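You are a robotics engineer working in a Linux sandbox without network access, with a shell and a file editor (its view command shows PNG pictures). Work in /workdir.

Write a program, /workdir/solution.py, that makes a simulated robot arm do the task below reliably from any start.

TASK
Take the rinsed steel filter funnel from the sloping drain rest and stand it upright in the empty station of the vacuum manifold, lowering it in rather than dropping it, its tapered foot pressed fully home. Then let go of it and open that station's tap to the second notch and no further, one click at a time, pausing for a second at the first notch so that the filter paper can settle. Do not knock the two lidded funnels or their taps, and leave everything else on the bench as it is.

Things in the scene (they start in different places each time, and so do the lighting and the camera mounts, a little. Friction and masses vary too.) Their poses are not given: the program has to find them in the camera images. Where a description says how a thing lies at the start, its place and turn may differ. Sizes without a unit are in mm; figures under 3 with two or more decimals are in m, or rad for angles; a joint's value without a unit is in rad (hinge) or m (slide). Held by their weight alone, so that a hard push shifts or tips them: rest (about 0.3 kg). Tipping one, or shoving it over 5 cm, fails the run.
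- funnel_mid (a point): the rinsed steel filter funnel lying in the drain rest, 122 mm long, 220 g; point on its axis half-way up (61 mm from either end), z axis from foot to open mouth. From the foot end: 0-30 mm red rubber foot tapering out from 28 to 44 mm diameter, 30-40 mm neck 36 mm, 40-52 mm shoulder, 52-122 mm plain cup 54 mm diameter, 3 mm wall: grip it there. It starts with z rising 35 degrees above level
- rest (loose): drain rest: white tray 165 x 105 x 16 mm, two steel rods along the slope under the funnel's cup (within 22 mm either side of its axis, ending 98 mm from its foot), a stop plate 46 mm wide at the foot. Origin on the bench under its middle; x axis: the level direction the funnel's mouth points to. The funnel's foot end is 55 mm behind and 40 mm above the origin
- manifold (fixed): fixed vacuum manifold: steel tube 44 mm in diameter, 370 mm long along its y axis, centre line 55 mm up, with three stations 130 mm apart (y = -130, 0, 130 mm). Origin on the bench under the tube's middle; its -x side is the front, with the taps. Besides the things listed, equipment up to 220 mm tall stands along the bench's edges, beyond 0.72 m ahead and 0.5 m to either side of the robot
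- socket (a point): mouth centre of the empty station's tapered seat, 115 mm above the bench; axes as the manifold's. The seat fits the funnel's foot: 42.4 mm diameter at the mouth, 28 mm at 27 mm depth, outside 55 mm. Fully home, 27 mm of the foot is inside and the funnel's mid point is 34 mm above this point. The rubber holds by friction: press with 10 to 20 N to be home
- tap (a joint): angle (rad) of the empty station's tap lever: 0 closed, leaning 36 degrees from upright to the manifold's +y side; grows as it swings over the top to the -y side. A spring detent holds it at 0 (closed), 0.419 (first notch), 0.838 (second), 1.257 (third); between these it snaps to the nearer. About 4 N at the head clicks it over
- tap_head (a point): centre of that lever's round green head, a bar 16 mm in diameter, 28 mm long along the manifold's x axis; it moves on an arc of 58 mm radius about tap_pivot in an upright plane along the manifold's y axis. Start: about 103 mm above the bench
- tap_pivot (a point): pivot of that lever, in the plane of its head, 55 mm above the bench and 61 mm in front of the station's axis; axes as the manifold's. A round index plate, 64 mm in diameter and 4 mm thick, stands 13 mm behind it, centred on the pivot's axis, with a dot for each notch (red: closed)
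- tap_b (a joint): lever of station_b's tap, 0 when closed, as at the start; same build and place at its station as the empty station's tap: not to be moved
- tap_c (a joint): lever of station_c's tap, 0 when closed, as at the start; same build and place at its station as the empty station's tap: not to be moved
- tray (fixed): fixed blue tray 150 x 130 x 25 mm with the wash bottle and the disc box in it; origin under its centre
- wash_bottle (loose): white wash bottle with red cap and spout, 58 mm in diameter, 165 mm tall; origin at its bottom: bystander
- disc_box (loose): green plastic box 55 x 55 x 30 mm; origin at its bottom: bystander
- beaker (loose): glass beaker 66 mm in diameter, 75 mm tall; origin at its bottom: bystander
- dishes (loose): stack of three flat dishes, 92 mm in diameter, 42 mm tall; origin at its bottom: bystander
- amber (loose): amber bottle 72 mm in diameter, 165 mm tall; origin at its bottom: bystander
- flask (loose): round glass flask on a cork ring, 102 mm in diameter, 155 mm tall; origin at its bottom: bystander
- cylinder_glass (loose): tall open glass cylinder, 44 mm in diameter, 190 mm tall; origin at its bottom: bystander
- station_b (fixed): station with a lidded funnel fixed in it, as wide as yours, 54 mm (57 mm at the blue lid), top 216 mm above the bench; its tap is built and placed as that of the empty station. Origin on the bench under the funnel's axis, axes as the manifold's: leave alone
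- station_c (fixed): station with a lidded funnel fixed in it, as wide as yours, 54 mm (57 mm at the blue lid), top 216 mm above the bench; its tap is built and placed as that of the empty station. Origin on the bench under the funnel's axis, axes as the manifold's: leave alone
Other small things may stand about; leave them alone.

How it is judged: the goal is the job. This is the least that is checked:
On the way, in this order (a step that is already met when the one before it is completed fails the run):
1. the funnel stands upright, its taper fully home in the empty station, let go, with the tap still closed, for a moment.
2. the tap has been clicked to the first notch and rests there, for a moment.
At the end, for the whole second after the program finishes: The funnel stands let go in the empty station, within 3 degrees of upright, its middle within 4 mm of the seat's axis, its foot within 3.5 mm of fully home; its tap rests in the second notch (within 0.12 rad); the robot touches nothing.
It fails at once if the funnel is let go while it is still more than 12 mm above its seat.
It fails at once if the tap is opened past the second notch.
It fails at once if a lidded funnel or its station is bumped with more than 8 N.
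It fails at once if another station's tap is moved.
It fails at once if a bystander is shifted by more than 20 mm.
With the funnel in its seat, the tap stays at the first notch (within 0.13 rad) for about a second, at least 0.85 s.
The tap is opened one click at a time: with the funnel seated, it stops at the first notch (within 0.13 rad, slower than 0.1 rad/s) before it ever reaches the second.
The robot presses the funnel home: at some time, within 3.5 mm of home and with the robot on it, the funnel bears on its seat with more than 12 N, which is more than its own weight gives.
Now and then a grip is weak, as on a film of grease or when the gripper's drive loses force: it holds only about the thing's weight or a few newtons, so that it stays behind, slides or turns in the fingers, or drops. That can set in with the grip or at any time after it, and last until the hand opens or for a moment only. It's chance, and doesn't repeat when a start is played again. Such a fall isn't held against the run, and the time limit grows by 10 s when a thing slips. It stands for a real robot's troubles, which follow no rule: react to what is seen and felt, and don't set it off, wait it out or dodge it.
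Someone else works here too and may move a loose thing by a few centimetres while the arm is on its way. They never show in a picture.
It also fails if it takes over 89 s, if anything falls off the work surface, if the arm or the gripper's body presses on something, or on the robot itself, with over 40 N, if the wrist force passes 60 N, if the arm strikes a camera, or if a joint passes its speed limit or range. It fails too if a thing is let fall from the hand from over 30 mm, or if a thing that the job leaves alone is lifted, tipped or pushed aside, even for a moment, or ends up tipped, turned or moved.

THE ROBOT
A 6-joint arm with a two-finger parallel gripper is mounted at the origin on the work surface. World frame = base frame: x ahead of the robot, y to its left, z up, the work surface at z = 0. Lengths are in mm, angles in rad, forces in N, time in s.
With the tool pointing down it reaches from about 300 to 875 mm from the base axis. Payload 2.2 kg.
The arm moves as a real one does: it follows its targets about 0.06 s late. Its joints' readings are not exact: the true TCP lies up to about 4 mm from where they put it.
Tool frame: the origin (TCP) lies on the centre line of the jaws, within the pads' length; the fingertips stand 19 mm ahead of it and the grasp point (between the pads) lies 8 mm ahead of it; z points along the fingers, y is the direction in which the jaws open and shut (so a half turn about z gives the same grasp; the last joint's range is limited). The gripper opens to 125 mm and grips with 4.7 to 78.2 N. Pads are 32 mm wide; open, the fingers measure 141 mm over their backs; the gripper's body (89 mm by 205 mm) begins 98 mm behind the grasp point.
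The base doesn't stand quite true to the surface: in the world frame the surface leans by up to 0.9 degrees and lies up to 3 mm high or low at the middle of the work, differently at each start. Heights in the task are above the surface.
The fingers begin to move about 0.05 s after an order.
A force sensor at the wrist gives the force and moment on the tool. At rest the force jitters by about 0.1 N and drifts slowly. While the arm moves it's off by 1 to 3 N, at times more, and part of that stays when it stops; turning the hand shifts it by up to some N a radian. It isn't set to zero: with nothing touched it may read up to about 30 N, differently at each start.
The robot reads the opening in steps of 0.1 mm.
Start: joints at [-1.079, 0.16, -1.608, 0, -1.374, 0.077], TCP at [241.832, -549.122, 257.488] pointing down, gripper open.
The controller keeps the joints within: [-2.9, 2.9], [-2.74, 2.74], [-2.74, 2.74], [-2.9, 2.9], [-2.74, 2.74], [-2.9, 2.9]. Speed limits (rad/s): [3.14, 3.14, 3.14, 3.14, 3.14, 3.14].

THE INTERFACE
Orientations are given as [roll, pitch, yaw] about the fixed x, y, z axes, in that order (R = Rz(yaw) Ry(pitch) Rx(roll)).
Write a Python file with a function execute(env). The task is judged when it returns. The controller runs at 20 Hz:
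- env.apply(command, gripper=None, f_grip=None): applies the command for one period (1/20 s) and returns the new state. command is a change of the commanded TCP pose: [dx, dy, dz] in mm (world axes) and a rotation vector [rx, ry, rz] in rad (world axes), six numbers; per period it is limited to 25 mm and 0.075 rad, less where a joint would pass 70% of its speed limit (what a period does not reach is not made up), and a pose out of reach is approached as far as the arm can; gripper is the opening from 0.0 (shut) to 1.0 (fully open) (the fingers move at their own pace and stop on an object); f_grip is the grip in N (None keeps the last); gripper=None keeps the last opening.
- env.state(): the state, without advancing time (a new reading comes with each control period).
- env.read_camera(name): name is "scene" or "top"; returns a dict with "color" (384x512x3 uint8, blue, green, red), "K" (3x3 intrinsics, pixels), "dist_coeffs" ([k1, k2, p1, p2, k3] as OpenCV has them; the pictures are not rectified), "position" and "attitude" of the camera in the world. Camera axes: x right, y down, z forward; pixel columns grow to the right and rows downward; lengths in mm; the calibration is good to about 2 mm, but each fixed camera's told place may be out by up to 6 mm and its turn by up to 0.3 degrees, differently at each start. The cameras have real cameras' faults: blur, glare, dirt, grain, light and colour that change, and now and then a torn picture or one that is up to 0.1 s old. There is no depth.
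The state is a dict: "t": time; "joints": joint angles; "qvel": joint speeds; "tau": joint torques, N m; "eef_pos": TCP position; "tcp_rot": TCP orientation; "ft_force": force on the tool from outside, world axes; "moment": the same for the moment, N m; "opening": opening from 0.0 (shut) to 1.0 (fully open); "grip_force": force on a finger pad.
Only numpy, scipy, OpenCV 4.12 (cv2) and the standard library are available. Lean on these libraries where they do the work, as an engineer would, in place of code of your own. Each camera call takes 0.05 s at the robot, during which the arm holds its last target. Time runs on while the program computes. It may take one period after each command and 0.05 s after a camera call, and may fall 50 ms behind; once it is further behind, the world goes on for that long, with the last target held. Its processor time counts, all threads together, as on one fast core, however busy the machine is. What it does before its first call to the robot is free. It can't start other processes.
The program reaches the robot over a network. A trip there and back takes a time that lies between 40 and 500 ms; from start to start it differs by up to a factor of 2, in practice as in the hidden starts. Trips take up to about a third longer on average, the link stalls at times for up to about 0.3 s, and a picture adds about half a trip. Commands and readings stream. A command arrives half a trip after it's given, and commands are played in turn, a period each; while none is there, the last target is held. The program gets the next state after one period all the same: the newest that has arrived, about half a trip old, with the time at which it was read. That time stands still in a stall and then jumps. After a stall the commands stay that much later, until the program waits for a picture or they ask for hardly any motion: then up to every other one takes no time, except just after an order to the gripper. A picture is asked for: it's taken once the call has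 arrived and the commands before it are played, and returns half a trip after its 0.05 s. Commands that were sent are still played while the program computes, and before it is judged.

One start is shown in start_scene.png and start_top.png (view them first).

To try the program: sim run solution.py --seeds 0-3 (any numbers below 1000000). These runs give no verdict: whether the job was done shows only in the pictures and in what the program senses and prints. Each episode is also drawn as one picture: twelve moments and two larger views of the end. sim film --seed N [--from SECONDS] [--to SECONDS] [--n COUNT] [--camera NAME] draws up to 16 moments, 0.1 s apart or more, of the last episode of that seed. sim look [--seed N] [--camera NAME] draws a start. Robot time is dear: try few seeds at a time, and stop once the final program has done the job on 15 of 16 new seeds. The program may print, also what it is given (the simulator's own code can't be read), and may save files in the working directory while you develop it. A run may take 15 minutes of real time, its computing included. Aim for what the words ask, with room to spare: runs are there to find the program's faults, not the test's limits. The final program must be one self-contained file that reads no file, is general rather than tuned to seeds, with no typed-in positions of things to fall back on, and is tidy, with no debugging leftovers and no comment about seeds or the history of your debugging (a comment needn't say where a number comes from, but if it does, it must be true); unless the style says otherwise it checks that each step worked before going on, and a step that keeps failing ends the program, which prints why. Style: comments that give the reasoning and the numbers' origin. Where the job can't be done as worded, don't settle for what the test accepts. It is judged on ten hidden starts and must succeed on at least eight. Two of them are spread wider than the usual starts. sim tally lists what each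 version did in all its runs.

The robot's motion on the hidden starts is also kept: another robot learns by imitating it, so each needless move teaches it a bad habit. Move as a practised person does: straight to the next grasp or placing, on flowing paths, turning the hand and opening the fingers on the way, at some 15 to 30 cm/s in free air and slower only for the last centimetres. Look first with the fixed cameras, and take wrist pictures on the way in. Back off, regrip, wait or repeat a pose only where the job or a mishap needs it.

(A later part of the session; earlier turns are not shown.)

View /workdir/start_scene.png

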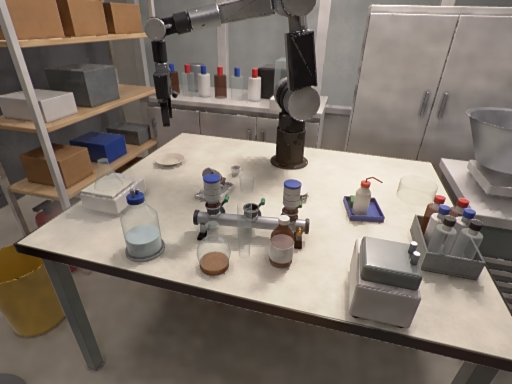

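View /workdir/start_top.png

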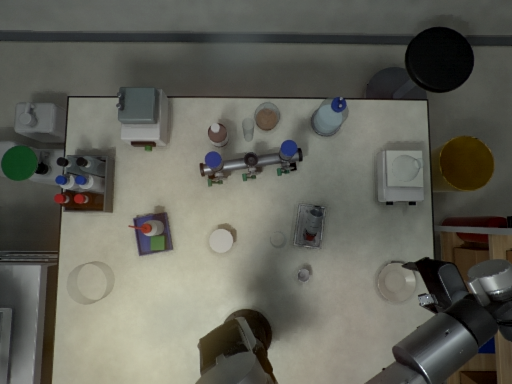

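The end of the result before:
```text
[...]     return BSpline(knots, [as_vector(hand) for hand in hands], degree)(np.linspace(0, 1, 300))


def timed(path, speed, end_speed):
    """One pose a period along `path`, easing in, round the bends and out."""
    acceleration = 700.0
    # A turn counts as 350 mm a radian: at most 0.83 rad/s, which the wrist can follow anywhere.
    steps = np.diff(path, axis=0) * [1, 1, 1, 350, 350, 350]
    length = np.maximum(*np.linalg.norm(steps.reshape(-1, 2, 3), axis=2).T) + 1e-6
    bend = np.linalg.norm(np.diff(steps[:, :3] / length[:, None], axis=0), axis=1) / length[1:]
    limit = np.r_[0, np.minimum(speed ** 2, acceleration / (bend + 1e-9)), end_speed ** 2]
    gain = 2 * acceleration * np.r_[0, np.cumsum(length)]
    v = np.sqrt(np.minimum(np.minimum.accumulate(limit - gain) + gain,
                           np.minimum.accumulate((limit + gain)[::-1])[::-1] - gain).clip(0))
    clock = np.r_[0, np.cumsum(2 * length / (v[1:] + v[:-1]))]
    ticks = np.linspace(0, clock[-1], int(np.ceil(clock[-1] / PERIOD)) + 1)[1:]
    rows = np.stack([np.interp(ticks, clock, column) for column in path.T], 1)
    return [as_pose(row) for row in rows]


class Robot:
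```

```bash
cd /workdir && wc -l solution.py && sed -n 1,620p solution.py
```

```bash
cd /workdir && sed -n 620,1300p solution.py
```

```text
1197 solution.py
"""Seat a filter funnel in a vacuum manifold and open its tap by two clicks.

Plan
  1. Fit edge models of the manifold and the funnel to the two fixed cameras.
  2. Grip the cup with the hand leaning back, so that it leans forward, clear of the lidded
     funnels, once the funnel is upright. Look once more just before the grip.
  3. Above the seat, measure the held funnel with the same cameras that measured the seat.
     Their errors and the arm's cancel, and a slip in the fingers shows.
  4. Lower it in, press it home by force, let go.
  5. Push the tap over with the back of the shut fingers, feeling for each click.
A funnel that slips is looked for and taken again; one that has fallen flat goes by way of its rest.
Lengths are in mm, angles in rad, forces in N, times in s.
"""
import itertools
from collections import deque, namedtuple
from functools import partial

import cv2
import numpy as np
from scipy.interpolate import BSpline
from scipy.ndimage import maximum_filter, median_filter
from scipy.optimize import least_squares
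from scipy.spatial.transform import Rotation

X, Y, Z = np.eye(3)

# Sizes from the task's description.
FUNNEL_LENGTH, CUP_RADIUS, CUP_BORE = 122.0, 27.0, 24.0
FUNNEL_PROFILE = ([0, 30, 30.01, 40, 52, 122], [14, 22, 18, 18, 27, 27])  # along, radius
REST_SLOPE, REST_FOOT_HEIGHT = np.radians(35), 40.0
STATIONS = (-130.0, 0.0, 130.0)
LID_TOP, LID_RADIUS = 216.0, 28.5
SEAT_TOP, SEAT_RADIUS, SEAT_DEPTH = 115.0, 27.5, 27.0
TUBE_HEIGHT, TUBE_RADIUS = 55.0, 22.0
TAP_PIVOT = np.array([-61.0, 0.0, 55.0])  # from the bench under the station's axis
TAP_ARM, TAP_LEAN, TAP_NOTCH, HEAD_RADIUS = 58.0, np.radians(36), 0.419, 8.0
PERIOD, JAW_SPAN = 0.05, 125.0
TIP_AHEAD, FINGER_THICKNESS = 19.0, 8.0
JOINT_LIMITS = np.array([2.9, 2.74, 2.74, 2.9, 2.74, 2.9])

# Estimated from the arm's readings in contact.
JOINT_STIFFNESS = 1000 * np.array([2500, 2500, 1400, 300, 300, 300])  # N mm/rad
SENSOR_BEHIND = 237.0  # the point about which the moment is given, behind the TCP

# Judged from the pictures.
LID_EDGE = 5.0  # height of the lids' blue edge
CUP_FLOOR = 57.0  # from the foot to the floor inside the cup

# Choices.
GRIP_ALONG = 85.0  # from the foot: the middle of the cup, so the pads lie wholly on it
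GRIP_AHEAD = 6.0  # the funnel's axis ahead of the TCP: 2 mm deeper than the grasp point
GRIP_FORCE = 55.0  # two pads hold the press even at a friction of 0.2
PRESS_FORCE = 16.0  # the middle of what is asked: over 12 N, up to 20 N
HOVER = 30.0  # foot above the seat's mouth while it is measured: room for a slide in the pads
TAP_TILT = np.radians(20)  # the hand's body then clears the lids and a 165 mm bottle
TRAVEL_SPEED, NEAR_SPEED, CREEP_SPEED = 290.0, 170.0, 9.0  # mm/s
SAFE_HEIGHT = 285.0  # of the TCP: the fingertips pass 40 mm over the tallest things
SLIDE_LIMIT = 12.0  # a hand this far below home is sliding down the cup


class Failure(Exception):
    """A step that could not be done; the text says why."""


class Mishap(Exception):
    """The funnel is not in the hand, and has to be looked for and taken again."""


# ------------------------------------------------------------------ geometry
class Pose(namedtuple("Pose", "R p")):
    """A rigid frame: rotation matrix and origin."""

    def at(self, points):
        return np.asarray(points) @ self.R.T + self.p

    def local(self, points):
        return (np.asarray(points) - self.p) @ self.R

    def moved(self, shift):
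        return Pose(self.R, self.p + shift)

    def times(self, other):
        return Pose(self.R @ other.R, self.at(other.p))

    def inverse(self):
        return Pose(self.R.T, -self.p @ self.R)


def turn(axes, angles):
    return Rotation.from_euler(axes, angles).as_matrix()


def unit(v):
    return v / np.linalg.norm(v, axis=-1, keepdims=True)


def heading(v):
    return np.arctan2(v[1], v[0])


def wrap(angle):
    return (angle + np.pi) % (2 * np.pi) - np.pi


def lying(yaw, slope):
    """Axes of a funnel whose mouth (z) points to `yaw` and rises by `slope`; y is level."""
    return turn("yz", [np.pi / 2 - slope, yaw])


def tap_head(angle):
    """Centre of a tap's head in its station's frame."""
    lean = TAP_LEAN - angle
    return TAP_PIVOT + TAP_ARM * np.array([0.0, np.sin(lean), np.cos(lean)])


def tap_travel(notch):
    """How far sideways a tap's head has moved from closed to `notch`."""
    return (tap_head(0) - tap_head(notch * TAP_NOTCH))[1]


def hand_axes(yaw, tilt):
    """Fingers pointing down, swung by `tilt` towards `yaw`; the jaws' direction is level."""
    return turn("xyz", [np.pi, -tilt, yaw])


def grip_on_cup(lean, depth):
    """The funnel's pose in a hand that holds it with its axis `depth` ahead of the TCP."""
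    R = hand_axes(0, lean)
    return Pose(R, GRIP_ALONG * Z - depth * R[:, 2]).inverse()


def arm_links(joints):
    """Elbow, wrist and TCP pose. The link sizes were fitted to the robot's own readings."""
    links = [(2, 1, [0, 15.86, 339.56]), (1, 1, [0, 0, 404.13]), (1, -1, [0, 0, 544.37]),
             (2, 1, [0, -61.81, 0]), (1, -1, [0, 0, 374.43]), (2, 1, [0, 0, 0])]
    R, p, points = np.eye(3), np.zeros(3), []
    for (axis, sign, offset), angle in zip(links, joints):
        R = R @ cv2.Rodrigues(sign * angle * np.eye(3)[axis])[0]
        p = p + R @ offset
        points.append(p)
    return points[1], points[2], Pose(R * [-1, -1, 1], p)


def compliance(joints):
    """How far the TCP yields (mm, rad) to a force and moment on it (N, N mm)."""
    hand, columns = arm_links(joints)[2], []
    for nudge in 1e-5 * np.eye(6):
        moved = arm_links(joints + nudge)[2]
        spin = Rotation.from_matrix(moved.R @ hand.R.T).as_rotvec()
        columns.append(np.r_[moved.p - hand.p, spin] / 1e-5)
    jacobian = np.transpose(columns)
    return jacobian / JOINT_STIFFNESS @ jacobian.T


def joints_for(hand):
    """Joint angles, elbow up, that come nearest to a TCP pose."""
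    def miss(joints):
        tcp = arm_links(joints)[2]
        return np.r_[(tcp.p - hand.p) / 300, (tcp.R - hand.R).ravel()]

    base = heading(hand.p)
    guess = [base, 0.2, -1.8, 0, -1.1, wrap(base - heading(hand.R[:, 0]))]
    return wrap(least_squares(miss, guess, method="lm", xtol=1e-4, max_nfev=120).x)


def reachable(hand):
    """Whether the arm gets there, off its limits and with neither elbow nor wrist straight."""
    joints = joints_for(hand)
    return (np.linalg.norm(arm_links(joints)[2].p - hand.p) < 0.5
            and np.all(abs(joints) < JOINT_LIMITS - 0.04) and joints[2] < -0.3 and joints[4] < -0.25)


# -------------------------------------------------------------------- vision
GREY, RED, GREEN, BLUE = range(4)
FOUND = 16.0  # the funnel in plain view scores 25 to 50, other things up to 13

# Edge points of a thing in its own frame, each with the step to the next, a point on the inner
# side of the edge and the map in which the edge shows.
Outline = namedtuple("Outline", "points tangents inside channels")


class View:
    """One rectified picture, split into a brightness map and three colour maps."""

    def __init__(self, shot, shift):
        self.K = np.asarray(shot["K"], float)
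        self.pose = Pose(turn("xyz", shot["attitude"]), np.asarray(shot["position"], float))
        self.shift = np.array(shift, float)  # pixels; makes up for the error of the told pose
        image = cv2.undistort(shot["color"], self.K, np.asarray(shot["dist_coeffs"]))
        image = image.astype(np.float32)
        # The middle of both pictures is mostly neutral bench, which gives the white balance.
        white = np.median(image[130:300:4, 130:380:4].reshape(-1, 3), axis=0)
        b, g, r = cv2.split(image * (170 / np.maximum(white, 1)).astype(np.float32))
        level = (b + g + r) / 3 + 60  # the offset keeps the grain in dark parts down
        self.maps = [np.log(level), (r - np.maximum(g, b) - abs(g - b) / 2) / level,
                     (g - (2 * r + b) / 3) / level, (b - (r + g) / 2) / level]
        self.slopes = [cv2.merge(np.gradient(cv2.GaussianBlur(m, (0, 0), 0.6))[::-1])
                       for m in self.maps]

    def project(self, points):
        c = self.pose.local(points)
        return c[..., :2] / c[..., 2:] * self.K.diagonal()[:2] + self.K[:2, 2] + self.shift

    def on_level(self, pixel, height):
        """The point at `height` that is seen at `pixel`."""
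        ray = self.pose.R @ np.linalg.solve(self.K, np.r_[pixel - self.shift, 1])
        return self.pose.p + ray * (height - self.pose.p[2]) / ray[2]

    def colour(self, channel, points):
        return sample(self.maps[channel], self.project(points).reshape(1, -1, 2))[0]

    def spots(self, channel, radius):
        """Pixels of the colour's spots of about `radius` pixels in reach, strongest first."""
        # Counting only what exceeds the surroundings removes the cast of a coloured lamp.
        m = self.maps[channel]
        cast = median_filter(m[::8, ::8], 9)
        m = np.maximum(m - cv2.resize(cast, m.shape[::-1]), 0)
        spot = cv2.GaussianBlur(m, (0, 0), radius * 0.55) - cv2.GaussianBlur(m, (0, 0), radius)
        peaks = (spot == cv2.dilate(spot, np.ones((2 * radius + 1,) * 2))) & (spot > 0.006)
        pixels = np.argwhere(peaks)[np.argsort(-spot[peaks]), ::-1].astype(float)
        return [pixel for pixel in pixels if in_reach(self.on_level(pixel, 100))]

    def trace(self, outline, pose):
        """Pixels of the outline at `pose`, its outward normals there, and weights: points that
        crowd closer than 1.5 pixels, as on an edge seen end-on, tell nothing new."""
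        pixels = self.project(pose.at(outline.points))
        along = self.project(pose.at(outline.points + outline.tangents)) - pixels
        normals = unit(along)[:, ::-1] * [1, -1]
        outward = pixels - self.project(pose.at(outline.inside))
        normals *= np.where(np.sum(normals * outward, 1) < 0, -1, 1)[:, None]
        weights = np.minimum(np.linalg.norm(along, axis=1) / 1.5, 1)
        return pixels, normals, weights * np.where(outline.channels == RED, 1.6, 1)

    def evidence(self, channels, probes, normals):
        """How clearly (0..1) an edge with each point's normal runs through each of its probes."""
        result = np.zeros(probes.shape[:2], np.float32)
        for channel in np.unique(channels):
            pick = channels == channel
            slope = sample(self.slopes[channel], probes[pick])
            du, dv = slope[..., 0], slope[..., 1]
            nu, nv = normals[pick].T[:, :, None].astype(np.float32)
            # Steel may be lighter or darker than what is behind it; a colour fades outward.
            across = du * nu + dv * nv
            drop = abs(across) if channel == GREY else np.maximum(-across, 0)
            # Saturating early lets an edge count that glare or dirt has made faint.
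            result[pick] = drop / (drop + 0.05) * drop ** 2 / (du ** 2 + dv ** 2 + 1e-9)
        return result

    def score(self, outline, pose, offsets):
        """Summed evidence for the outline, moved by each of the pixel offsets. Clutter alone
        gives about 0.25 a point; that is taken off, so that being hidden costs nothing."""
        pixels, normals, weights = self.trace(outline, pose)
        return weights @ (self.evidence(outline.channels, pixels[:, None] + offsets, normals) - 0.25)


def sample(image, pixels):
    return cv2.remap(image, pixels.astype(np.float32), None, cv2.INTER_CUBIC)


def grid(*axes):
    return np.stack(np.meshgrid(*axes), -1).reshape(-1, len(axes)).astype(float)


def pixel_grid(reach):
    return grid(*[np.arange(-reach, reach + 1)] * 2)


def in_reach(point):
    return point[0] > 100 and abs(point[1]) < 520 and 230 < np.hypot(*point[:2]) < 900


def edge(points, tangents, inside, channel):
    return Outline(points, np.broadcast_to(tangents, points.shape),
                   np.broadcast_to(inside, points.shape), np.full(len(points), channel))


def line(a, b, count, inside, channel):
    return edge(np.linspace(a, b, count), (b - a) / (count - 1), inside, channel)


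def spokes(count, middle=0.0, span=np.pi):
    """Level unit vectors, spread evenly up to `span` to either side of the heading `middle`."""
    a = middle + span * (np.arange(count) * 2 + 1 - count) / count
    return np.stack([np.cos(a), np.sin(a), 0 * a], 1)


def arc(centre, radius, directions, inside, channel):
    step = radius * np.linalg.norm(directions[1] - directions[0])
    return edge(centre + radius * directions, step * directions[:, [1, 0, 2]] * [-1, 1, 0],
                inside, channel)


def flanks(a, b, radii, eye, count, channel):
    """The two sides of the cone from a to b as seen from `eye`."""
    side = unit(np.cross(b - a, eye - a))
    return [line(a + s * radii[0] * side, b + s * radii[1] * side, count, (a + b) / 2, channel)
            for s in (-1, 1)]


def join(parts):
    return Outline(*map(np.concatenate, zip(*parts)))


def unhidden(outline, points, eye, solid, depths):
    """The outline without those of its `points` that have `solid` between them and the eye."""
    keep = ~solid(points[:, None] + unit(eye - points)[:, None] * depths[:, None]).any(1)
    return Outline(*(field[keep] for field in outline))


def in_funnel(points):
    radius = np.interp(points[..., 2], *FUNNEL_PROFILE, left=0, right=0)
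    return np.hypot(points[..., 0], points[..., 1]) < radius - 1


def funnel_outline(view, pose, solid=None):
    """What the view sees of a funnel (origin at the foot's end, z to the mouth) at `pose`."""
    eye = pose.local(view.pose.p)
    mouth, near = FUNNEL_LENGTH * Z, heading(eye)
    outline = join([
        arc(mouth, CUP_RADIUS, spokes(20, near + np.pi, 2.0), 100 * Z, GREY),
        *flanks(54 * Z, 118 * Z, (CUP_RADIUS, CUP_RADIUS), eye, 12, GREY),
        *flanks(3 * Z, 27 * Z, (14.8, 21.2), eye, 7, RED),
        arc(0 * Z, 14, spokes(10, near + (0 if eye[2] > 0 else np.pi), 1.2), 15 * Z, RED)])
    outline = unhidden(outline, outline.points, eye, in_funnel, np.arange(4.0, 130, 6))
    if eye[2] > FUNNEL_LENGTH:
        # Looking into the cup: the near rim's inner edge, and what that leaves of the floor's.
        floor = arc(CUP_FLOOR * Z, CUP_BORE, spokes(28), CUP_FLOOR * Z, GREY)
        share = (FUNNEL_LENGTH - CUP_FLOOR) / (eye[2] - CUP_FLOOR)
        seen = np.linalg.norm(floor.points + share * (eye - floor.points) - mouth, axis=1) < CUP_BORE
        outline = join([outline, Outline(*(field[seen] for field in floor)),
                        arc(mouth, CUP_BORE, spokes(12, near, 1.3), mouth, GREY)])
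    if solid:
        outline = unhidden(outline, pose.at(outline.points), view.pose.p, solid,
                           np.r_[0:60:5, 60:720:20])
    return outline


def head_outline(centre, eye):
    """A tap's head seen from above."""
    return join([*flanks(centre - 10 * X, centre + 10 * X, (HEAD_RADIUS,) * 2, eye, 4, GREEN),
                 *(line(end - 4 * Y, end + 4 * Y, 3, centre, GREEN)
                   for end in (centre - 14 * X, centre + 14 * X))])


def manifold_outline(view, pose, empty):
    eye, parts = pose.local(view.pose.p), []
    for y in STATIONS:
        if y == empty:
            top = y * Y + SEAT_TOP * Z
            parts.append(arc(top, SEAT_RADIUS, spokes(28), top, GREY))
        else:
            # On the camera's side the blue reaches down over the lid's edge.
            top = y * Y + LID_TOP * Z
            near = spokes(16, heading(eye - top), np.pi / 2)
            parts.append(arc(top, LID_RADIUS, -near, top, BLUE))
            parts.append(arc(top - LID_EDGE * Z, LID_RADIUS, near, top, BLUE))
        if eye[2] > np.hypot(*eye[:2]):  # from the side, the funnels often hide the taps
            parts.append(head_outline(y * Y + tap_head(0), eye))
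    for y in (-65, 65):
        middle = y * Y + TUBE_HEIGHT * Z
        parts += flanks(middle - 25 * Y, middle + 25 * Y, (TUBE_RADIUS,) * 2, eye, 5, GREY)
    return join(parts)


def robot_solid(joints, gap):
    """A test for points inside a somewhat generous model of the hand and the forearm."""
    elbow, wrist, hand = arm_links(joints)
    forearm = Pose(Rotation.align_vectors([elbow - wrist], [Z])[0].as_matrix(), wrist)
    finger_middle = (gap + FINGER_THICKNESS) / 2

    def solid(points):
        x, y, z = np.moveaxis(hand.local(points), -1, 0)
        u, v, w = np.moveaxis(forearm.local(points), -1, 0)
        return (((abs(x) < 17) & (abs(abs(y) - finger_middle) < 3.5) & (abs(z + 45) < 65))
                | ((abs(x) < 37) & (abs(y) < 103) & (abs(z + 153) < 50))
                | ((np.hypot(x, y) < 38) & (abs(z + 280) < 100))
                | ((np.hypot(u, v) < np.where(w < 55, 100, 52)) & (w > -60) & (w < 550)))
    return solid


def fit(views, outlines, pose, frame, spread, shift_spread, shifts=None):
    """Move `pose` until the outlines lie on edges in all views.

    `spread` is how far it is expected to be off, along and about the axes of `frame`, and
    `shift_spread` how far each picture is, in pixels. Returns the pose, the pictures' further
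    shifts and each view's mean evidence."""
    scale = np.r_[spread, np.full(2 * len(views), shift_spread)]
    relative = frame.inverse().times(pose)
    steps = np.linspace(-4, 4, 41)

    def unpack(x):
        x = x * scale
        change = Pose(cv2.Rodrigues(x[3:6])[0], x[:3])
        return frame.times(change).times(relative), x[6:].reshape(-1, 2)

    def misses(x, matches):
        moved, shifts = unpack(x)
        return np.concatenate([x] + [
            weight * np.sum((view.project(moved.at(outline.points)) + shift - target) * normals, 1)
            for view, outline, shift, (target, normals, weight)
            in zip(views, outlines, shifts, matches)])

    x = np.zeros(len(scale))
    if shifts is not None:
        x[6:] = np.ravel(shifts) / shift_spread
    for window in (2.0, 1.7, 1.4, 1.2, 1.0, 1.0):  # pixels; narrows as the fit settles
        moved, shifts = unpack(x)
        matches, support = [], []
        for view, outline, shift in zip(views, outlines, shifts):
            pixels, normals, weights = view.trace(outline, moved)
            probes = (pixels + shift)[:, None] + normals[:, None] * steps[:, None]
            evidence = view.evidence(outline.channels, probes, normals)
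            support.append(weights @ evidence[:, len(steps) // 2] / max(weights.sum(), 1))
            peaks = evidence * (evidence == maximum_filter(evidence, (1, 3)))
            peaks[:, [0, -1]] = 0
            peaks *= np.exp(-0.5 * (steps / window) ** 2)
            best = peaks.argmax(1)
            weight = 2 * np.sqrt(weights) * peaks.max(1) / np.hypot(1, 2 * steps[best] / window)
            matches.append((probes[np.arange(len(best)), best], normals, weight))
        x = least_squares(misses, x, args=(matches,), max_nfev=2).x
    return *unpack(x), np.array(support)


def find_manifold(views):
    """The manifold's pose and the y of its empty station, or None. Also aligns the views."""
    top = views[0]
    lids = [top.on_level(pixel, LID_TOP) for pixel in top.spots(BLUE, 9)[:8]]
    guesses = []
    for (a, b), (ya, yb) in itertools.product(itertools.permutations(lids, 2),
                                              itertools.combinations(STATIONS, 2)):
        if abs(np.linalg.norm(b - a) - (yb - ya)) < 14:
            R = turn("z", heading(b - a) - np.pi / 2)
            pose = Pose(R, (a + b) / 2 - R @ [0, (ya + yb) / 2, LID_TOP])
            empty = sum(STATIONS) - ya - yb
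            score = top.score(manifold_outline(top, pose, empty), pose, pixel_grid(1))
            guesses.append((score.max(), pose, empty))
    if not guesses:
        return None
    _, pose, empty = max(guesses, key=lambda guess: guess[0])
    outlines = [manifold_outline(view, pose, empty) for view in views]
    # 6 mm and 0.3 degrees in each camera can put the two pictures some 6 pixels apart.
    offsets = pixel_grid(7)
    shifts = [offsets[view.score(outline, pose, offsets).argmax()]
              for view, outline in zip(views, outlines)]
    pose, shifts, support = fit(views, outlines, pose, pose,
                                [15, 15, 2.5, 0.007, 0.007, 0.05], 1.2, shifts)
    if support[0] < 0.4:
        return None
    for view, shift in zip(views, shifts):
        view.shift += shift
    return pose, empty


def on_blue_tray(top, pixel):
    """Whether a red spot is the wash bottle's cap: the bench below it is then blue."""
    below = top.on_level(pixel, 140) * [1, 1, 0]
    return np.mean(top.colour(BLUE, below + 55 * spokes(24)) > 0.12) > 0.27


def best_placing(views, poses, shifts, solid=None, costs=0.0):
    """Of all `poses`, each moved by all `shifts`, the one the views support best, and its score."""
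    best = (-np.inf, None)
    for pose in poses:
        total, middle = np.zeros(len(shifts)) - costs, pose.at(60 * Z)
        for view in views:
            outline = funnel_outline(view, pose, solid)
            offsets = view.project(middle + shifts) - view.project(middle)
            total += view.score(outline, pose, offsets)
        if total.max() > best[0]:
            best = (total.max(), pose.moved(shifts[total.argmax()]))
    return best


def funnel_score(views, pose, solid):
    return sum(view.score(funnel_outline(view, pose, solid), pose, pixel_grid(0))[0]
               for view in views)


def refine(views, pose, frame, spread, shift_spread, solid):
    """Fit the funnel from a near guess. Gives its pose and its score."""
    outlines = [funnel_outline(view, pose, solid) for view in views]
    pose, *_ = fit(views, outlines, pose, frame, spread, shift_spread)
    return pose, funnel_score(views, pose, solid)


def refine_lying(views, pose, solid):
    """On the rest the funnel's slope and height are known; where it has fallen, only roughly."""
    loose = abs(np.arcsin(pose.R[2, 2]) - REST_SLOPE) > 0.05
    frame = Pose(turn("z", heading(pose.R[:, 2])), pose.at(60 * Z))
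    spread = [8, 8, 5, 0.005, 0.06, 0.1] if loose else [8, 8, 3, 0.005, 0.008, 0.1]
    return refine(views, pose, frame, spread, 0.5, solid)


def find_funnel(views, solid=None, loose=False):
    """Search the whole reach for the lying funnel; None if nothing fits."""
    top = views[0]
    lies = [(REST_SLOPE, REST_FOOT_HEIGHT)]  # slope, height of the foot's end
    if loose:
        lies += [(0.0, CUP_RADIUS), (0.3, 20.0), (-0.25, 57.0)]  # on the bench, or propped up
    shifts = grid(*[np.arange(-7, 8, 3.5)] * 2, [0])
    spots = [pixel for pixel in top.spots(RED, 5) if not on_blue_tray(top, pixel)]
    guesses = []
    for pixel, (slope, height) in itertools.product(spots[:7], lies):
        red = top.on_level(pixel, height + 15 * np.sin(slope))  # the middle of the foot
        axes = [lying(yaw, slope) for yaw in np.radians(np.arange(-180, 180, 10))]
        poses = [Pose(R, red - 15 * R[:, 2]) for R in axes]
        guesses.append(best_placing([top], poses, shifts, solid))
    guesses.sort(key=lambda guess: -guess[0])
    fits = [refine_lying(views, pose, solid) for _, pose in guesses[:len(lies) + 2]]
    pose, score = max(fits, key=lambda found: found[1], default=(None, 0))
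    return pose if score > FOUND else None


def find_again(views, pose, solid):
    """The lying funnel at or near `pose`: someone may have moved it by a few centimetres.
    Gives a pose and its score: `pose` itself unless another fits clearly better."""
    middle = pose.at(60 * Z)
    poses = [Pose(R @ pose.R, middle - 60 * R @ pose.R[:, 2])
             for R in (turn("z", yaw) for yaw in np.radians(np.arange(-24, 25, 8)))]
    stayed, _ = best_placing(views, [pose], grid([-2, 0, 2], [-2, 0, 2], [0]), solid)
    _, guess = best_placing(views, poses, grid(*[np.arange(-60, 61, 4)] * 2, [0]), solid)
    found, moved = refine_lying(views, guess, solid)
    return (found, moved) if moved > max(stayed + 4, 10) else (pose, stayed)


def find_held(views, expected, solid):
    """The funnel in the fingers, and its score. The pads (either side along y) let it only
    slide between them or swing about them."""
    grip = Pose(expected.R, expected.at(GRIP_ALONG * Z))

    def search(swings, sideways, swing_spread):
        steps = grid(np.arange(-12, 13, 2), sideways, np.arange(-39, 22, 3))
        costs = 1.5 * np.sum(np.log1p((steps / 5) ** 2), 1)  # mostly it is within 5 mm
        axes = [grip.R @ turn("y", swing) for swing in swings]
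        poses = [Pose(R, grip.p - GRIP_ALONG * R[:, 2]) for R in axes]
        _, pose = best_placing(views, poses, steps @ grip.R.T, solid, costs)
        frame = Pose(pose.R, pose.at(GRIP_ALONG * Z))
        return refine(views, pose, frame, [6, 6, 6, 0.004, swing_spread, 0.001], 0.3, solid)

    straight = search([0.0], np.arange(-10, 11, 2), 0.015)
    swung = search(np.radians(np.arange(-63, 64, 7)), [expected.local(straight[0].p)[1]], 0.1)
    # A swing is hard to see from these cameras, so it has to fit clearly better.
    return swung if swung[1] > straight[1] + 5 else straight


def seen_in_seat(views, home, solid):
    """Whether the funnel stands in the seat, deep enough to be let go."""
    def hiding(points):
        x, y, z = np.moveaxis(home.local(points), -1, 0)
        return solid(points) | ((np.hypot(x, y) < SEAT_RADIUS) & (z < SEAT_DEPTH))

    shifts = grid([-4, -2, 0, 2, 4], [-2, 0, 2], np.arange(-6, 34, 3)) @ home.R.T
    score, pose = best_placing(views, [home], shifts, hiding)
    return score > FOUND and home.local(pose.p)[2] < 11


def read_tap(top, station):
    """The notch in which the top camera sees the tap's head, or None if it is unclear.
    Only the head's ends are looked at, as the lever and its hub are green too."""
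    ends = grid([-11, -9, 9, 11], [-3, 0, 3], [0])
    green = [top.colour(GREEN, station.at(tap_head(notch * TAP_NOTCH) + ends)).mean()
             for notch in range(4)]
    second, best = np.sort(green)[-2:]
    return int(np.argmax(green)) if best > second + 0.03 else None


# -------------------------------------------------------------------- motion
def as_vector(hand):
    """Position, roll, pitch and yaw. The yaw is taken within half a turn of the arm's own
    heading, so that blending two of these keeps the last joint in its range."""
    roll, pitch, yaw = Rotation.from_matrix(hand.R).as_euler("xyz")
    base = heading(hand.p)
    return np.r_[hand.p, roll % (2 * np.pi), pitch, base + wrap(yaw - base)]


def as_pose(vector):
    return Pose(turn("xyz", vector[3:]), vector[:3])


def curve(hands):
    """A smooth curve from the first pose to the last that rounds off those between."""
    degree = min(2, len(hands) - 1)
    knots = np.r_[[0] * degree, np.linspace(0, 1, len(hands) - degree + 1), [1] * degree]
    return BSpline(knots, [as_vector(hand) for hand in hands], degree)(np.linspace(0, 1, 300))


def timed(path, speed, end_speed):
    """One pose a period along `path`, easing in, round the bends and out."""
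    acceleration = 700.0
    # A turn counts as 350 mm a radian: at most 0.83 rad/s, which the wrist can follow anywhere.
    steps = np.diff(path, axis=0) * [1, 1, 1, 350, 350, 350]
    length = np.maximum(*np.linalg.norm(steps.reshape(-1, 2, 3), axis=2).T) + 1e-6
    bend = np.linalg.norm(np.diff(steps[:, :3] / length[:, None], axis=0), axis=1) / length[1:]
    limit = np.r_[0, np.minimum(speed ** 2, acceleration / (bend + 1e-9)), end_speed ** 2]
    gain = 2 * acceleration * np.r_[0, np.cumsum(length)]
    v = np.sqrt(np.minimum(np.minimum.accumulate(limit - gain) + gain,
                           np.minimum.accumulate((limit + gain)[::-1])[::-1] - gain).clip(0))
    clock = np.r_[0, np.cumsum(2 * length / (v[1:] + v[:-1]))]
    ticks = np.linspace(0, clock[-1], int(np.ceil(clock[-1] / PERIOD)) + 1)[1:]
    rows = np.stack([np.interp(ticks, clock, column) for column in path.T], 1)
    return [as_pose(row) for row in rows]


class Robot:
    """Keeps the commanded pose, the latest readings and the cameras' alignment."""

    def __init__(self, env):
        self.env = env
        self.loads = deque(maxlen=5)
        self.read(env.state())
        self.target = self.hand
        self.tare()
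        self.shifts = np.zeros((2, 2))

    def read(self, state):
        self.state = state
        self.time = state["t"]
        self.hand = Pose(turn("xyz", state["tcp_rot"]), np.asarray(state["eef_pos"]))
        self.gap = state["opening"] * JAW_SPAN
        self.loads.append(np.r_[state["ft_force"], 1000 * np.asarray(state["moment"])])
```

```text
        self.loads.append(np.r_[state["ft_force"], 1000 * np.asarray(state["moment"])])

    def tare(self):
        self.zero = np.mean(self.loads, axis=0)

    def load(self, about, count=2):
        """Outside force and its moment about a point, since the last tare."""
        force, moment = np.split(np.mean(list(self.loads)[-count:], axis=0) - self.zero, 2)
        return np.r_[force, moment + np.cross(self.hand.at(-SENSOR_BEHIND * Z) - about, force)]

    def force(self, count=2):
        return self.load(self.hand.p, count)[:3]

    def pushed(self, limit):
        return np.linalg.norm(self.force()) > limit

    def step(self, hand=None, gap=None):
        """One period. False if the link has stalled, so that the readings are not new."""
        hand, before = hand or self.target, self.time
        spin = Rotation.from_matrix(hand.R @ self.target.R.T).as_rotvec()
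        self.read(self.env.apply(np.r_[hand.p - self.target.p, spin],
                                 None if gap is None else gap / JAW_SPAN, GRIP_FORCE))
        self.target = hand
        return self.time > before

    def step_feeling(self, hand):
        """A step that is not followed by the next until there is a new reading."""
        if not self.step(hand):
            self.wait(1.0, lambda since=self.time: self.time > since)

    def wait(self, seconds, until=lambda: False):
        """Hold still for a time on the robot's clock; True if `until` came about first."""
        end = self.time + seconds - PERIOD / 2
        while not until():
            if self.time >= end:
                return False
            self.step()
        return True

    def settle(self):
        self.wait(0.5, lambda: np.linalg.norm(self.hand.p - self.target.p) < 2)

    def follow(self, path, speed, stop=lambda: False, end_speed=0.0, gap=lambda hand: None):
        """Follow a curve; False if `stop` cut it short. `gap` gives the fingers' opening for each
        pose on the way. Slow moves are made by feel, so they wait out a stall of the link."""
        ordered = None
        for hand in timed(path, speed, end_speed):
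            if speed < NEAR_SPEED:
                self.step_feeling(hand)
            else:
                wanted = gap(hand)
                self.step(hand, None if wanted == ordered else wanted)
                ordered = wanted
            if stop():
                return False
        return True

    def move(self, hands, *args, **kwargs):
        return self.follow(curve([self.target, *hands]), *args, **kwargs)

    def open(self, gap):
        self.step(gap=gap)
        if not self.wait(1.5, lambda: self.gap > gap - 15):
            raise Failure("the fingers do not open")

    def look(self):
        """Pictures, taken while the arm stands still."""
        views = []
        for name, shift in zip(("top", "scene"), self.shifts):
            views.append(View(self.env.read_camera(name), shift))
            self.read(self.env.state())
        return views

    def solid(self):
        return robot_solid(self.state["joints"], self.gap)

    def resync(self):
        """Only changes of the target are sent, so at rest in free air take it from the readings."""
        self.read(self.env.state())
        self.target = self.hand


# ------------------------------------------------------------------- the job
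class Job:
    """`station` is the empty station's frame on the bench as the cameras see it, `felt` the same
    as the arm finds it, `lids` the lidded funnels' places in it, `held` the funnel's pose in the
    hand's frame, `on_rest` its pose on the drain rest and `views` the pictures it was found in."""

    def __init__(self, env):
        self.robot = Robot(env)
        self.station = self.felt = self.lids = self.held = self.on_rest = self.views = None
        self.fallen = False

    def run(self):
        funnel = self.on_rest = self.survey()
        for _ in range(4):
            try:
                if funnel is None:
                    self.regrip()
                else:
                    self.fetch(funnel)
                    self.carry()
                    self.lower()
                self.press()
                break
            except Mishap as mishap:
                print("Trying again:", mishap)
                funnel = self.search()
        else:
            raise Failure("the funnel keeps getting away")
        self.open_tap()

    # ---- looking
    def survey(self):
        for _ in range(4):
            views = self.views = self.robot.look()
            manifold = find_manifold(views)
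            funnel = manifold and find_funnel(views)
            if funnel:
                break
        else:
            raise Failure("the funnel was not found" if manifold else "the manifold was not found")
        self.robot.shifts = [view.shift for view in views]
        pose, empty = manifold
        self.station = Pose(pose.R, pose.at(empty * Y))
        self.lids = np.array([[y - empty] for y in STATIONS if y != empty]) * Y
        return funnel

    def search(self):
        """Take the empty hand away and find the funnel; None if it stands in the seat.
        If the arm hides it, the arm swings aside."""
        robot = self.robot
        self.fallen = True
        robot.open(max(90, min(robot.gap, JAW_SPAN)))
        back = robot.target.moved(-50 * robot.target.R[:, 2])
        if back.p[2] < SAFE_HEIGHT - 40:
            robot.move([back, back.moved(-40 * back.R[:, 2])], NEAR_SPEED)
        robot.wait(0.4)  # a fallen funnel may still be rolling
        bearing = heading(robot.target.p)
        for swing in (0.0, -0.9, 0.7):
            if swing:
                R = turn("z", bearing + swing * np.sign(bearing))
                self.travel(self.path_to(Pose(R @ hand_axes(0, 0), R @ [400, 0, SAFE_HEIGHT])))
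            views = self.views = robot.look()
            solid = robot.solid()
            if self.seated(views):
                return None
            funnel, score = find_again(views, self.on_rest, solid)
            if score > 1.5 * FOUND:  # it has stayed behind
                return funnel
            funnel = find_funnel(views, solid, loose=True)
            if funnel:
                return funnel
        raise Failure("the funnel has slipped from the hand and is not to be seen")

    def above_seat(self, height):
        """The funnel upright with its foot `height` above the seat's mouth."""
        return Pose(self.station.R, self.station.at((SEAT_TOP + height) * Z))

    def hand_for(self, height):
        return self.above_seat(height).times(self.held.inverse())

    def seated(self, views=None):
        robot = self.robot
        return seen_in_seat(views or robot.look(), self.above_seat(-SEAT_DEPTH), robot.solid())

    def measure_held(self):
        """Look at the funnel in the hand, above the seat, and update `held`."""
        robot = self.robot
        robot.wait(0.1)
        for _ in range(3):
            views, solid = robot.look(), robot.solid()
            self.check_grip()
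            funnel, score = find_held(views, robot.hand.times(self.held), solid)
            if score > FOUND:
                self.held = robot.hand.inverse().times(funnel)
                break
        else:
            print("The held funnel is not clear in the pictures: going by feel.")
        robot.resync()

    # ---- taking the funnel
    def way_to(self, goal):
        """Poses that lead to `goal`: over everything and then down, unless it is close by."""
        start = self.robot.target
        if np.linalg.norm(goal.p - start.p) < 100:
            return [goal]
        over = goal.moved((SAFE_HEIGHT - goal.p[2]) * (Z - 0.5 * goal.R[:, 2] * [1, 1, 0]))
        level = (over.p - start.p) * [1, 1, 0]
        hands = [over, goal]
        if np.linalg.norm(level) > 260:  # come down only when nearly there
            hands.insert(0, over.moved(-130 * unit(level)))
        if start.p[2] < SAFE_HEIGHT - 45:
            hands.insert(0, start.moved((SAFE_HEIGHT - start.p[2]) * Z))
        return hands

    def path_to(self, goal):
        return curve([self.robot.target, *self.way_to(goal)])

    def travel(self, path, gap=None):
        robot = self.robot
        robot.tare()
        if not robot.follow(path, TRAVEL_SPEED, lambda: robot.pushed(20), gap=lambda hand: gap):
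            raise Failure("the hand met something on its way")

    def clearance(self, hand, gap):
        """Least distance from the hand's body and fingers to the manifold and what is on it."""
        rings = LID_RADIUS * spokes(12)[:, None] + np.linspace(100, LID_TOP, 5)[:, None] * Z
        middle = self.lids.sum(0) / 3
        tube = middle + grid([-75, -30, 25], np.linspace(-185, 185, 16), [TUBE_HEIGHT + TUBE_RADIUS])
        points = hand.local(self.station.at(np.vstack(
            [tube, *(lid + rings.reshape(-1, 3) for lid in self.lids)])))
        boxes = ((-150, [44.5, 102.5, 60]), (-36, [16, gap / 2 + FINGER_THICKNESS, 55]))
        return min(np.linalg.norm(np.maximum(abs(points - z * Z) - half, 0), axis=1).min()
                   for z, half in boxes)

    def plan_grasp(self, funnel, grips, goal, gap):
        """The first of `grips` with which the hand can take the funnel and bring it to `goal`.
        Sets `held`; gives the hand's poses just clear of the cup and on it, or None.

        Beside a lidded funnel the hand may roll a little away about the funnel's axis;
        12 degrees still keeps the pads off the rest's rods."""
        axis = funnel.R[:, 2]
        level = lying(heading(axis), np.arcsin(axis[2]))
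        for room, held, roll in itertools.product([15, 4], grips, np.radians([0, 12, -12])):
            grasp = Pose(level @ turn("z", roll), funnel.p).times(held.inverse())
            hands = grasp.moved(-90 * grasp.R[:, 2]), grasp, goal.times(held.inverse())
            if min(self.clearance(hand, gap) for hand in hands) > room and all(map(reachable, hands)):
                self.held = held
                return hands[:2]
        return None

    def fetch(self, funnel):
        """Take the funnel with a grip that can stand it in the seat."""
        # The hand's lean over the upright funnel is 35 degrees if the arm allows: enough for
        # the top camera to see into the cup, and clear of the wrist's straight pose.
        grips = [grip_on_cup(lean, GRIP_AHEAD) for lean in np.radians([35, 40, 30, 45, 25, 50])]
        plan = partial(self.plan_grasp, grips=grips, goal=self.above_seat(-SEAT_DEPTH), gap=JAW_SPAN)
        if self.fallen and (funnel.R[2, 2] < 0.4 or not plan(funnel)):
            self.return_to_rest(funnel)
            funnel = self.on_rest
        funnel = self.pick(funnel, plan, JAW_SPAN, NEAR_SPEED)
        if not self.fallen:
            self.on_rest = funnel

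    def return_to_rest(self, funnel):
        """A funnel lying flat can only be taken from above, which is no grip for standing it up:
        lay it on the rest first. The grip is shallow and narrow, for the bench and what is on it."""
        robot, gap = self.robot, 78.0
        grips = [Pose(turn("z", flip), 0 * Z).times(grip_on_cup(lean, GRIP_AHEAD + 4))
                 for lean in np.radians([90, 75, 105, 60, 120]) for flip in (0, np.pi)]
        goal = self.on_rest.moved(5 * self.on_rest.R[:, 2])  # short of the stop plate
        self.pick(funnel, partial(self.plan_grasp, grips=grips, goal=goal, gap=gap), gap, 60)
        place = goal.times(self.held.inverse())
        self.travel(self.path_to(place.moved(60 * Z)))
        self.check_grip()
        self.set_down(place, 12)
        robot.open(100)
        robot.move([place.moved(-90 * place.R[:, 2])], NEAR_SPEED)

    def set_down(self, place, margin):
        """Lower the held funnel to `place`, by feel over the last `margin` mm."""
        robot = self.robot
        if robot.target.p[2] > place.p[2] + margin + 5:
            robot.move([place.moved(margin * Z)], NEAR_SPEED)
        robot.wait(0.3)
        robot.tare()
        robot.move([place.moved(-2 * Z)], 15, lambda: robot.pushed(3.5))

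    def lookout(self, path, funnel, gap):
        """Where on `path` to look at the funnel again: as late as the arm leaves it in sight.
        The last pictures tell how well it would show from there."""
        to_go = np.linalg.norm(path[:, :3] - path[-1, :3], axis=1)
        for distance in (0, 80, 130, 180):
            index = np.argmax(to_go <= distance)
            solid = robot_solid(joints_for(as_pose(path[index])), gap)
            if index > 0 and funnel_score(self.views, funnel, solid) > FOUND:
                return index
        return len(path) - 1

    def pick(self, funnel, plan, gap, speed):
        """Go to the funnel, see whether it is still there, and grip it. Gives its pose."""
        robot = self.robot

        def planned(funnel):
            hands = plan(funnel)
            if not hands:
                raise Failure("the funnel lies where the hand cannot take it")
            return hands

        ready, grasp = planned(funnel)
        path = self.path_to(ready)
        self.travel(path[:self.lookout(path, funnel, gap) + 1], gap)
        robot.step()
        found, _ = find_again(robot.look(), funnel, robot.solid())
        robot.resync()
        if found is not funnel:
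            ready, grasp = planned(found)
        if Rotation.from_matrix(ready.R @ robot.target.R.T).magnitude() > 0.6:
            self.travel(self.path_to(ready), gap)  # too much of a turn to make on the way down
        # The last 75 mm run along the fingers.
        hands = [*self.way_to(ready)[:-1], grasp.moved(-75 * grasp.R[:, 2]), grasp]
        robot.tare()
        if not robot.move(hands, speed, lambda: robot.pushed(7)):
            raise Mishap("a finger touched something on the way to the funnel")
        self.close()
        return found

    def close(self):
        """Close on the cup. If the grip is weak, open and close once more."""
        robot = self.robot
        for _ in range(2):
            robot.step(gap=0)
            firm = robot.wait(1.0, lambda: not self.weak())
            if abs(robot.gap - 2 * CUP_RADIUS) > 4:
                raise Mishap("the fingers have missed the cup")
            if firm:
                return
            robot.open(75)
        raise Mishap("the grip stays weak")

    def weak(self):
        return self.robot.state["grip_force"] < 0.5 * GRIP_FORCE

    def empty_handed(self):
        return self.robot.gap < 25  # thinner than any part of the funnel

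    def check_grip(self):
        if self.empty_handed():
            raise Mishap("the funnel has slipped from the fingers")

    def route(self, start, hover):
        """Poses that lead the held funnel to `hover`: straight there if the lidded funnels allow,
        else round their front, so that it would not fall on them, and only failing that over them."""
        station = self.station
        last = station.local(hover.p) + 20 * Z  # the foot then passes some 40 mm over the taps
        first = np.r_[station.local(start.p)[:2], last[2] - 15]
        side = np.sign(first[1])
        outer = side * max(side * self.lids[:, 1])
        detours = [[]]
        for front in (-110, -135, -160):
            inward = [front, side * 45, last[2]]
            detours += [[inward], [[front, outer + side * 110, last[2]], inward]]
        routes = [[first + 0.2 * ((detour or [last])[0] - first), *detour] for detour in detours]
        routes.append([first + 110 * Z, last + 90 * Z])
        angles = np.array([as_vector(start)[3:], as_vector(hover)[3:]])
        for route in routes:
            points = np.array([*route, last])
            way = np.r_[0, np.cumsum(np.linalg.norm(np.diff(points, axis=0), axis=1))]
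            hands = [start.moved(45 * Z), *(
                Pose(turn("xyz", [1 - share, share] @ angles), station.at(point))
                for point, share in zip(points, 0.2 + 0.8 * way / way[-1])), hover]
            track = station.local(curve([start, *hands])[:, :3])
            # A lid's radius, the 46 mm that the tilted cup reaches from the TCP, 20 mm to spare.
            if np.linalg.norm((track[:, None] - self.lids)[..., :2], axis=2).min() > 95:
                break
        return hands

    def carry(self):
        """Lift the funnel, stand it up on the way, and stop just above the seat."""
        robot = self.robot
        start = robot.target
        hands = self.route(start, self.hand_for(HOVER))

        def weak_at_start():
            return self.weak() and np.linalg.norm(robot.target.p - start.p) < 90

        robot.tare()
        if not robot.move(hands, TRAVEL_SPEED,
                          lambda: robot.pushed(15) or self.empty_handed() or weak_at_start()):
            if robot.pushed(15) and not self.empty_handed():
                raise Failure("the funnel caught on something")
            robot.wait(0.3, self.empty_handed)
            self.check_grip()
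            # Still over the place it came from: better to lay it back than to carry it so.
            self.set_down(start, 35)  # it may have slid down in the fingers
            raise Mishap("the grip gave way")
        self.measure_held()

    # ---- seating it
    def lower(self):
        """Lower the foot into the seat. If it lands on the rim, lift it and shift it inward."""
        robot = self.robot
        # A large correction means that the funnel has slipped: make it with the foot well clear,
        # and look at the result before going down.
        for _ in range(2):
            if not reachable(self.hand_for(-SEAT_DEPTH)):
                raise Failure("the funnel has swung in the fingers and the arm cannot stand it up")
            over = self.hand_for(HOVER)
            swing = Rotation.from_matrix(over.R @ robot.target.R.T).magnitude()
            sag = over.p[2] - robot.target.p[2]
            if swing < 0.08 and sag < 12:
                break
            robot.move([robot.target.moved((max(sag, 1) + 20 * min(1, 4 * swing)) * Z), over],
                       NEAR_SPEED)
            self.measure_held()
        for _ in range(4):
            robot.tare()
            height = self.descend()
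            if height < 17:  # home is at about 0, the rim at 27
                return
            # Either the foot is on the rim, or the funnel has slid down in the pads and is home.
            if self.seated():
                self.held = self.held.moved(-height * self.station.R[:, 2] @ robot.hand.R)
                return
            self.check_grip()
            # The rim carries the foot on the side that overhangs it.
            foot = robot.hand.times(self.held).p
            load = robot.load(foot)
            contact = np.cross(Z, load[3:])
            inward = -8 * unit(contact)
            self.held = self.held.moved(-inward @ robot.hand.R)
            robot.move([robot.target.moved(10 * Z), self.hand_for(height - SEAT_DEPTH + 10)], 60)
            robot.wait(0.3)
        raise Failure("the funnel's foot does not find the seat")

    def descend(self):
        """Go down until the funnel bears on something; gives its height above home."""
        robot, up = self.robot, self.station.R[:, 2]
        home = self.hand_for(-SEAT_DEPTH)
        # Arm and seat are stiff: landing at 30 mm/s gives over 30 N. Home comes up to 7 mm
        # earlier than the pictures say, so creep from 11 mm above it.
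        robot.move([self.hand_for(6), self.hand_for(11 - SEAT_DEPTH)], 45,
                   lambda: robot.force()[2] > 4 or self.empty_handed(), end_speed=CREEP_SPEED)
        while robot.force(1)[2] < 7 and robot.target.p[2] > home.p[2] - SLIDE_LIMIT:
            self.check_grip()
            # Give way to the taper's sideways push, beyond the sensor's error of about 1 N.
            side = robot.force() * [1, 1, 0]
            side = np.clip(0.12 * (side - np.clip(side, -1, 1)), -0.5, 0.5)
            robot.step_feeling(robot.target.moved(side - CREEP_SPEED * PERIOD * up))
        return (robot.hand.p - home.p) @ up

    def bear(self):
        """Servo to a force straight down the seat's axis. False if the funnel slides in the
        fingers instead."""
        robot, up = self.robot, self.station.R[:, 2]
        home = self.hand_for(-SEAT_DEPTH)
        foot = robot.hand.times(self.held).at(SEAT_DEPTH / 2 * Z)
        across = robot.hand.R[:, 1]
        # The joints give unevenly, so a target moved straight down would push sideways as much
        # as down. Move it the way they give, a small share at a time because of the delay.
        gain = 0.15 * compliance(robot.state["joints"])
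        good, before, rocking = 0, robot.load(robot.hand.p, 4), None
        for _ in range(round(4 / PERIOD)):
            if robot.hand.p[2] < home.p[2] - SLIDE_LIMIT or self.empty_handed():
                break
            load = robot.load(robot.hand.p)
            push = load[:3] @ up
            # A funnel that has swung a little in the pads wedges short of home. The seat's push
            # then misses the axis by 30 mm or more: rock the funnel that way until it doesn't.
            lever = robot.load(foot, 3)[3:] @ across / max(push, 8)
            if rocking is None and abs(lever) > 25:
                rocking = np.sign(lever)
            elif rocking and rocking * lever < 14:
                rocking = 0
            good = good + 1 if abs(push - PRESS_FORCE) < 2 and not rocking else 0
            if good >= 4:
                return True
            # Act on the load as it will be when this step takes effect, three periods on.
            wanted = PRESS_FORCE * np.r_[up, np.cross(foot - robot.hand.p, up)]
            change, before = gain @ (load + 3 * (load - before) - wanted), load
            change /= max(1, np.linalg.norm(change[:3]) / 0.8)  # at most 0.8 mm a period
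            if rocking:
                change += 0.004 * rocking * np.r_[np.cross(across, robot.hand.p - foot), across]
            R = Rotation.from_rotvec(change[3:]).as_matrix()
            robot.step_feeling(Pose(R @ robot.target.R, robot.target.p + change[:3]))
        return False

    def press(self):
        """Press the funnel home, ease off and let go."""
        robot = self.robot
        for _ in range(3):
            if self.bear():
                break
            self.check_grip()
            if not self.seated():
                raise Failure("the funnel slides in the fingers and is not deep enough to let go")
            print("Gripping again: the funnel slides in the fingers instead of going home.")
            self.regrip()
        else:
            raise Failure("the funnel cannot be pressed home")
        # Where the hand now is tells where the station is for the arm: exactly between the pads,
        # and the other two ways about as well as the cameras do, so those are averaged.
        offset = self.above_seat(GRIP_ALONG - SEAT_DEPTH).local(robot.hand.at(GRIP_AHEAD * Z))
        self.felt = Pose(self.station.R, self.station.at(np.clip(offset, [-6, -12, -6], [6, 12, 6])
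                                                         * [0.5, 1, 0.5]))
        self.let_go()

    def let_go(self):
        """Take the spring out of the arm first, so that it doesn't jump as the fingers open."""
        self.robot.move([self.robot.hand], 60)
        self.robot.open(80)

    def regrip(self):
        """Take a new hold on the funnel where it stands in the seat, to press it."""
        robot = self.robot
        if robot.gap < 70:
            self.let_go()
        self.held = grip_on_cup(np.radians(35), GRIP_AHEAD)
        grasp = self.hand_for(-SEAT_DEPTH)
        if np.linalg.norm(robot.target.p - grasp.p) > 50:
            self.travel(self.path_to(grasp.moved(-90 * grasp.R[:, 2])), 90)
        else:  # just let go, so the fingers are centred on the cup better than the cameras tell
            grasp = grasp.moved(grasp.R[:, 1] * grasp.local(robot.target.p)[1])
        robot.move([grasp], NEAR_SPEED / 2)
        robot.wait(0.4)
        robot.tare()
        self.close()

    # ---- the tap
    def pusher(self, travel):
        """The hand with the back of its shut fingers `travel` mm past the closed tap's head.
        The pads grip the head, so they rise as it does: lagging behind would jam the lever."""
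        R = hand_axes(0, TAP_TILT)
        rise = np.interp(travel, [-6, 12, 19, 34], [-5, 10, 10, 14])
        tip = tap_head(0) + [3, HEAD_RADIUS + FINGER_THICKNESS - travel, rise - 14]
        return self.felt.times(Pose(R, tip - TIP_AHEAD * R[:, 2]))

    def click(self, notch):
        """Push the lever over into `notch`. True if it resisted and then snapped away."""
        robot, across = self.robot, self.felt.R[:, 1]
        # It snaps 12 mm before the notch: stopping 4 mm short leaves the finger clear of it.
        begin, end = tap_travel(notch - 1), tap_travel(notch) - 4
        pushes = []

        def feel():
            pushes.append(robot.force() @ across)
            return pushes[-1] > 20

        robot.tare()
        if not robot.move([self.pusher(t) for t in np.linspace(begin - 2, end, 6)], 40, feel):
            return False

        def snapped():
            feel()
            arrived = (robot.hand.p - robot.target.p) @ across < 2
            return arrived and max(pushes) > 1.8 and pushes[-1] < max(pushes) / 2

        return robot.wait(0.6, snapped)

    def open_tap(self):
        robot, felt, notch = self.robot, self.felt, 0
        leave = [robot.target.moved(felt.R @ [-70, 0, 5])]
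        for _ in range(3):
            start = self.pusher(tap_travel(notch) - 7)
            # The fingers shut once their tips are off the cup.
            if not robot.move([*leave, start.moved(felt.R @ [0, 6, 55]), start], NEAR_SPEED,
                              lambda: robot.pushed(14),
                              gap=lambda hand: 0 if felt.local(hand.p)[0] < -55 else None):
                raise Failure("the hand met something on its way to the tap")
            robot.settle()
            while notch < 2 and self.click(notch + 1):
                notch += 1
                if notch == 1:
                    robot.wait(0.75)  # with the stop before and the run-up after: over a second
            # Back off far enough for the top camera to see the tap.
            robot.move([robot.target.moved(felt.R @ [0, 8, 25]),
                        Pose(start.R, felt.at([-110, 35, 200]))], NEAR_SPEED)
            robot.step()
            views = robot.look()
            seen = read_tap(views[0], self.station)
            notch = notch if seen is None else seen
            if notch > 2:
                raise Failure("the tap has gone past the second notch")
            if notch == 2:
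                if not self.seated(views):
                    raise Failure("the tap is open, but the funnel is not seen in its seat")
                return
            leave = []
        raise Failure("the tap does not click over")


def execute(env):
    try:
        Job(env).run()
        print("Done: the funnel is seated and its tap is at the second notch.")
    except Failure as failure:
        print("Stopped:", failure)
```

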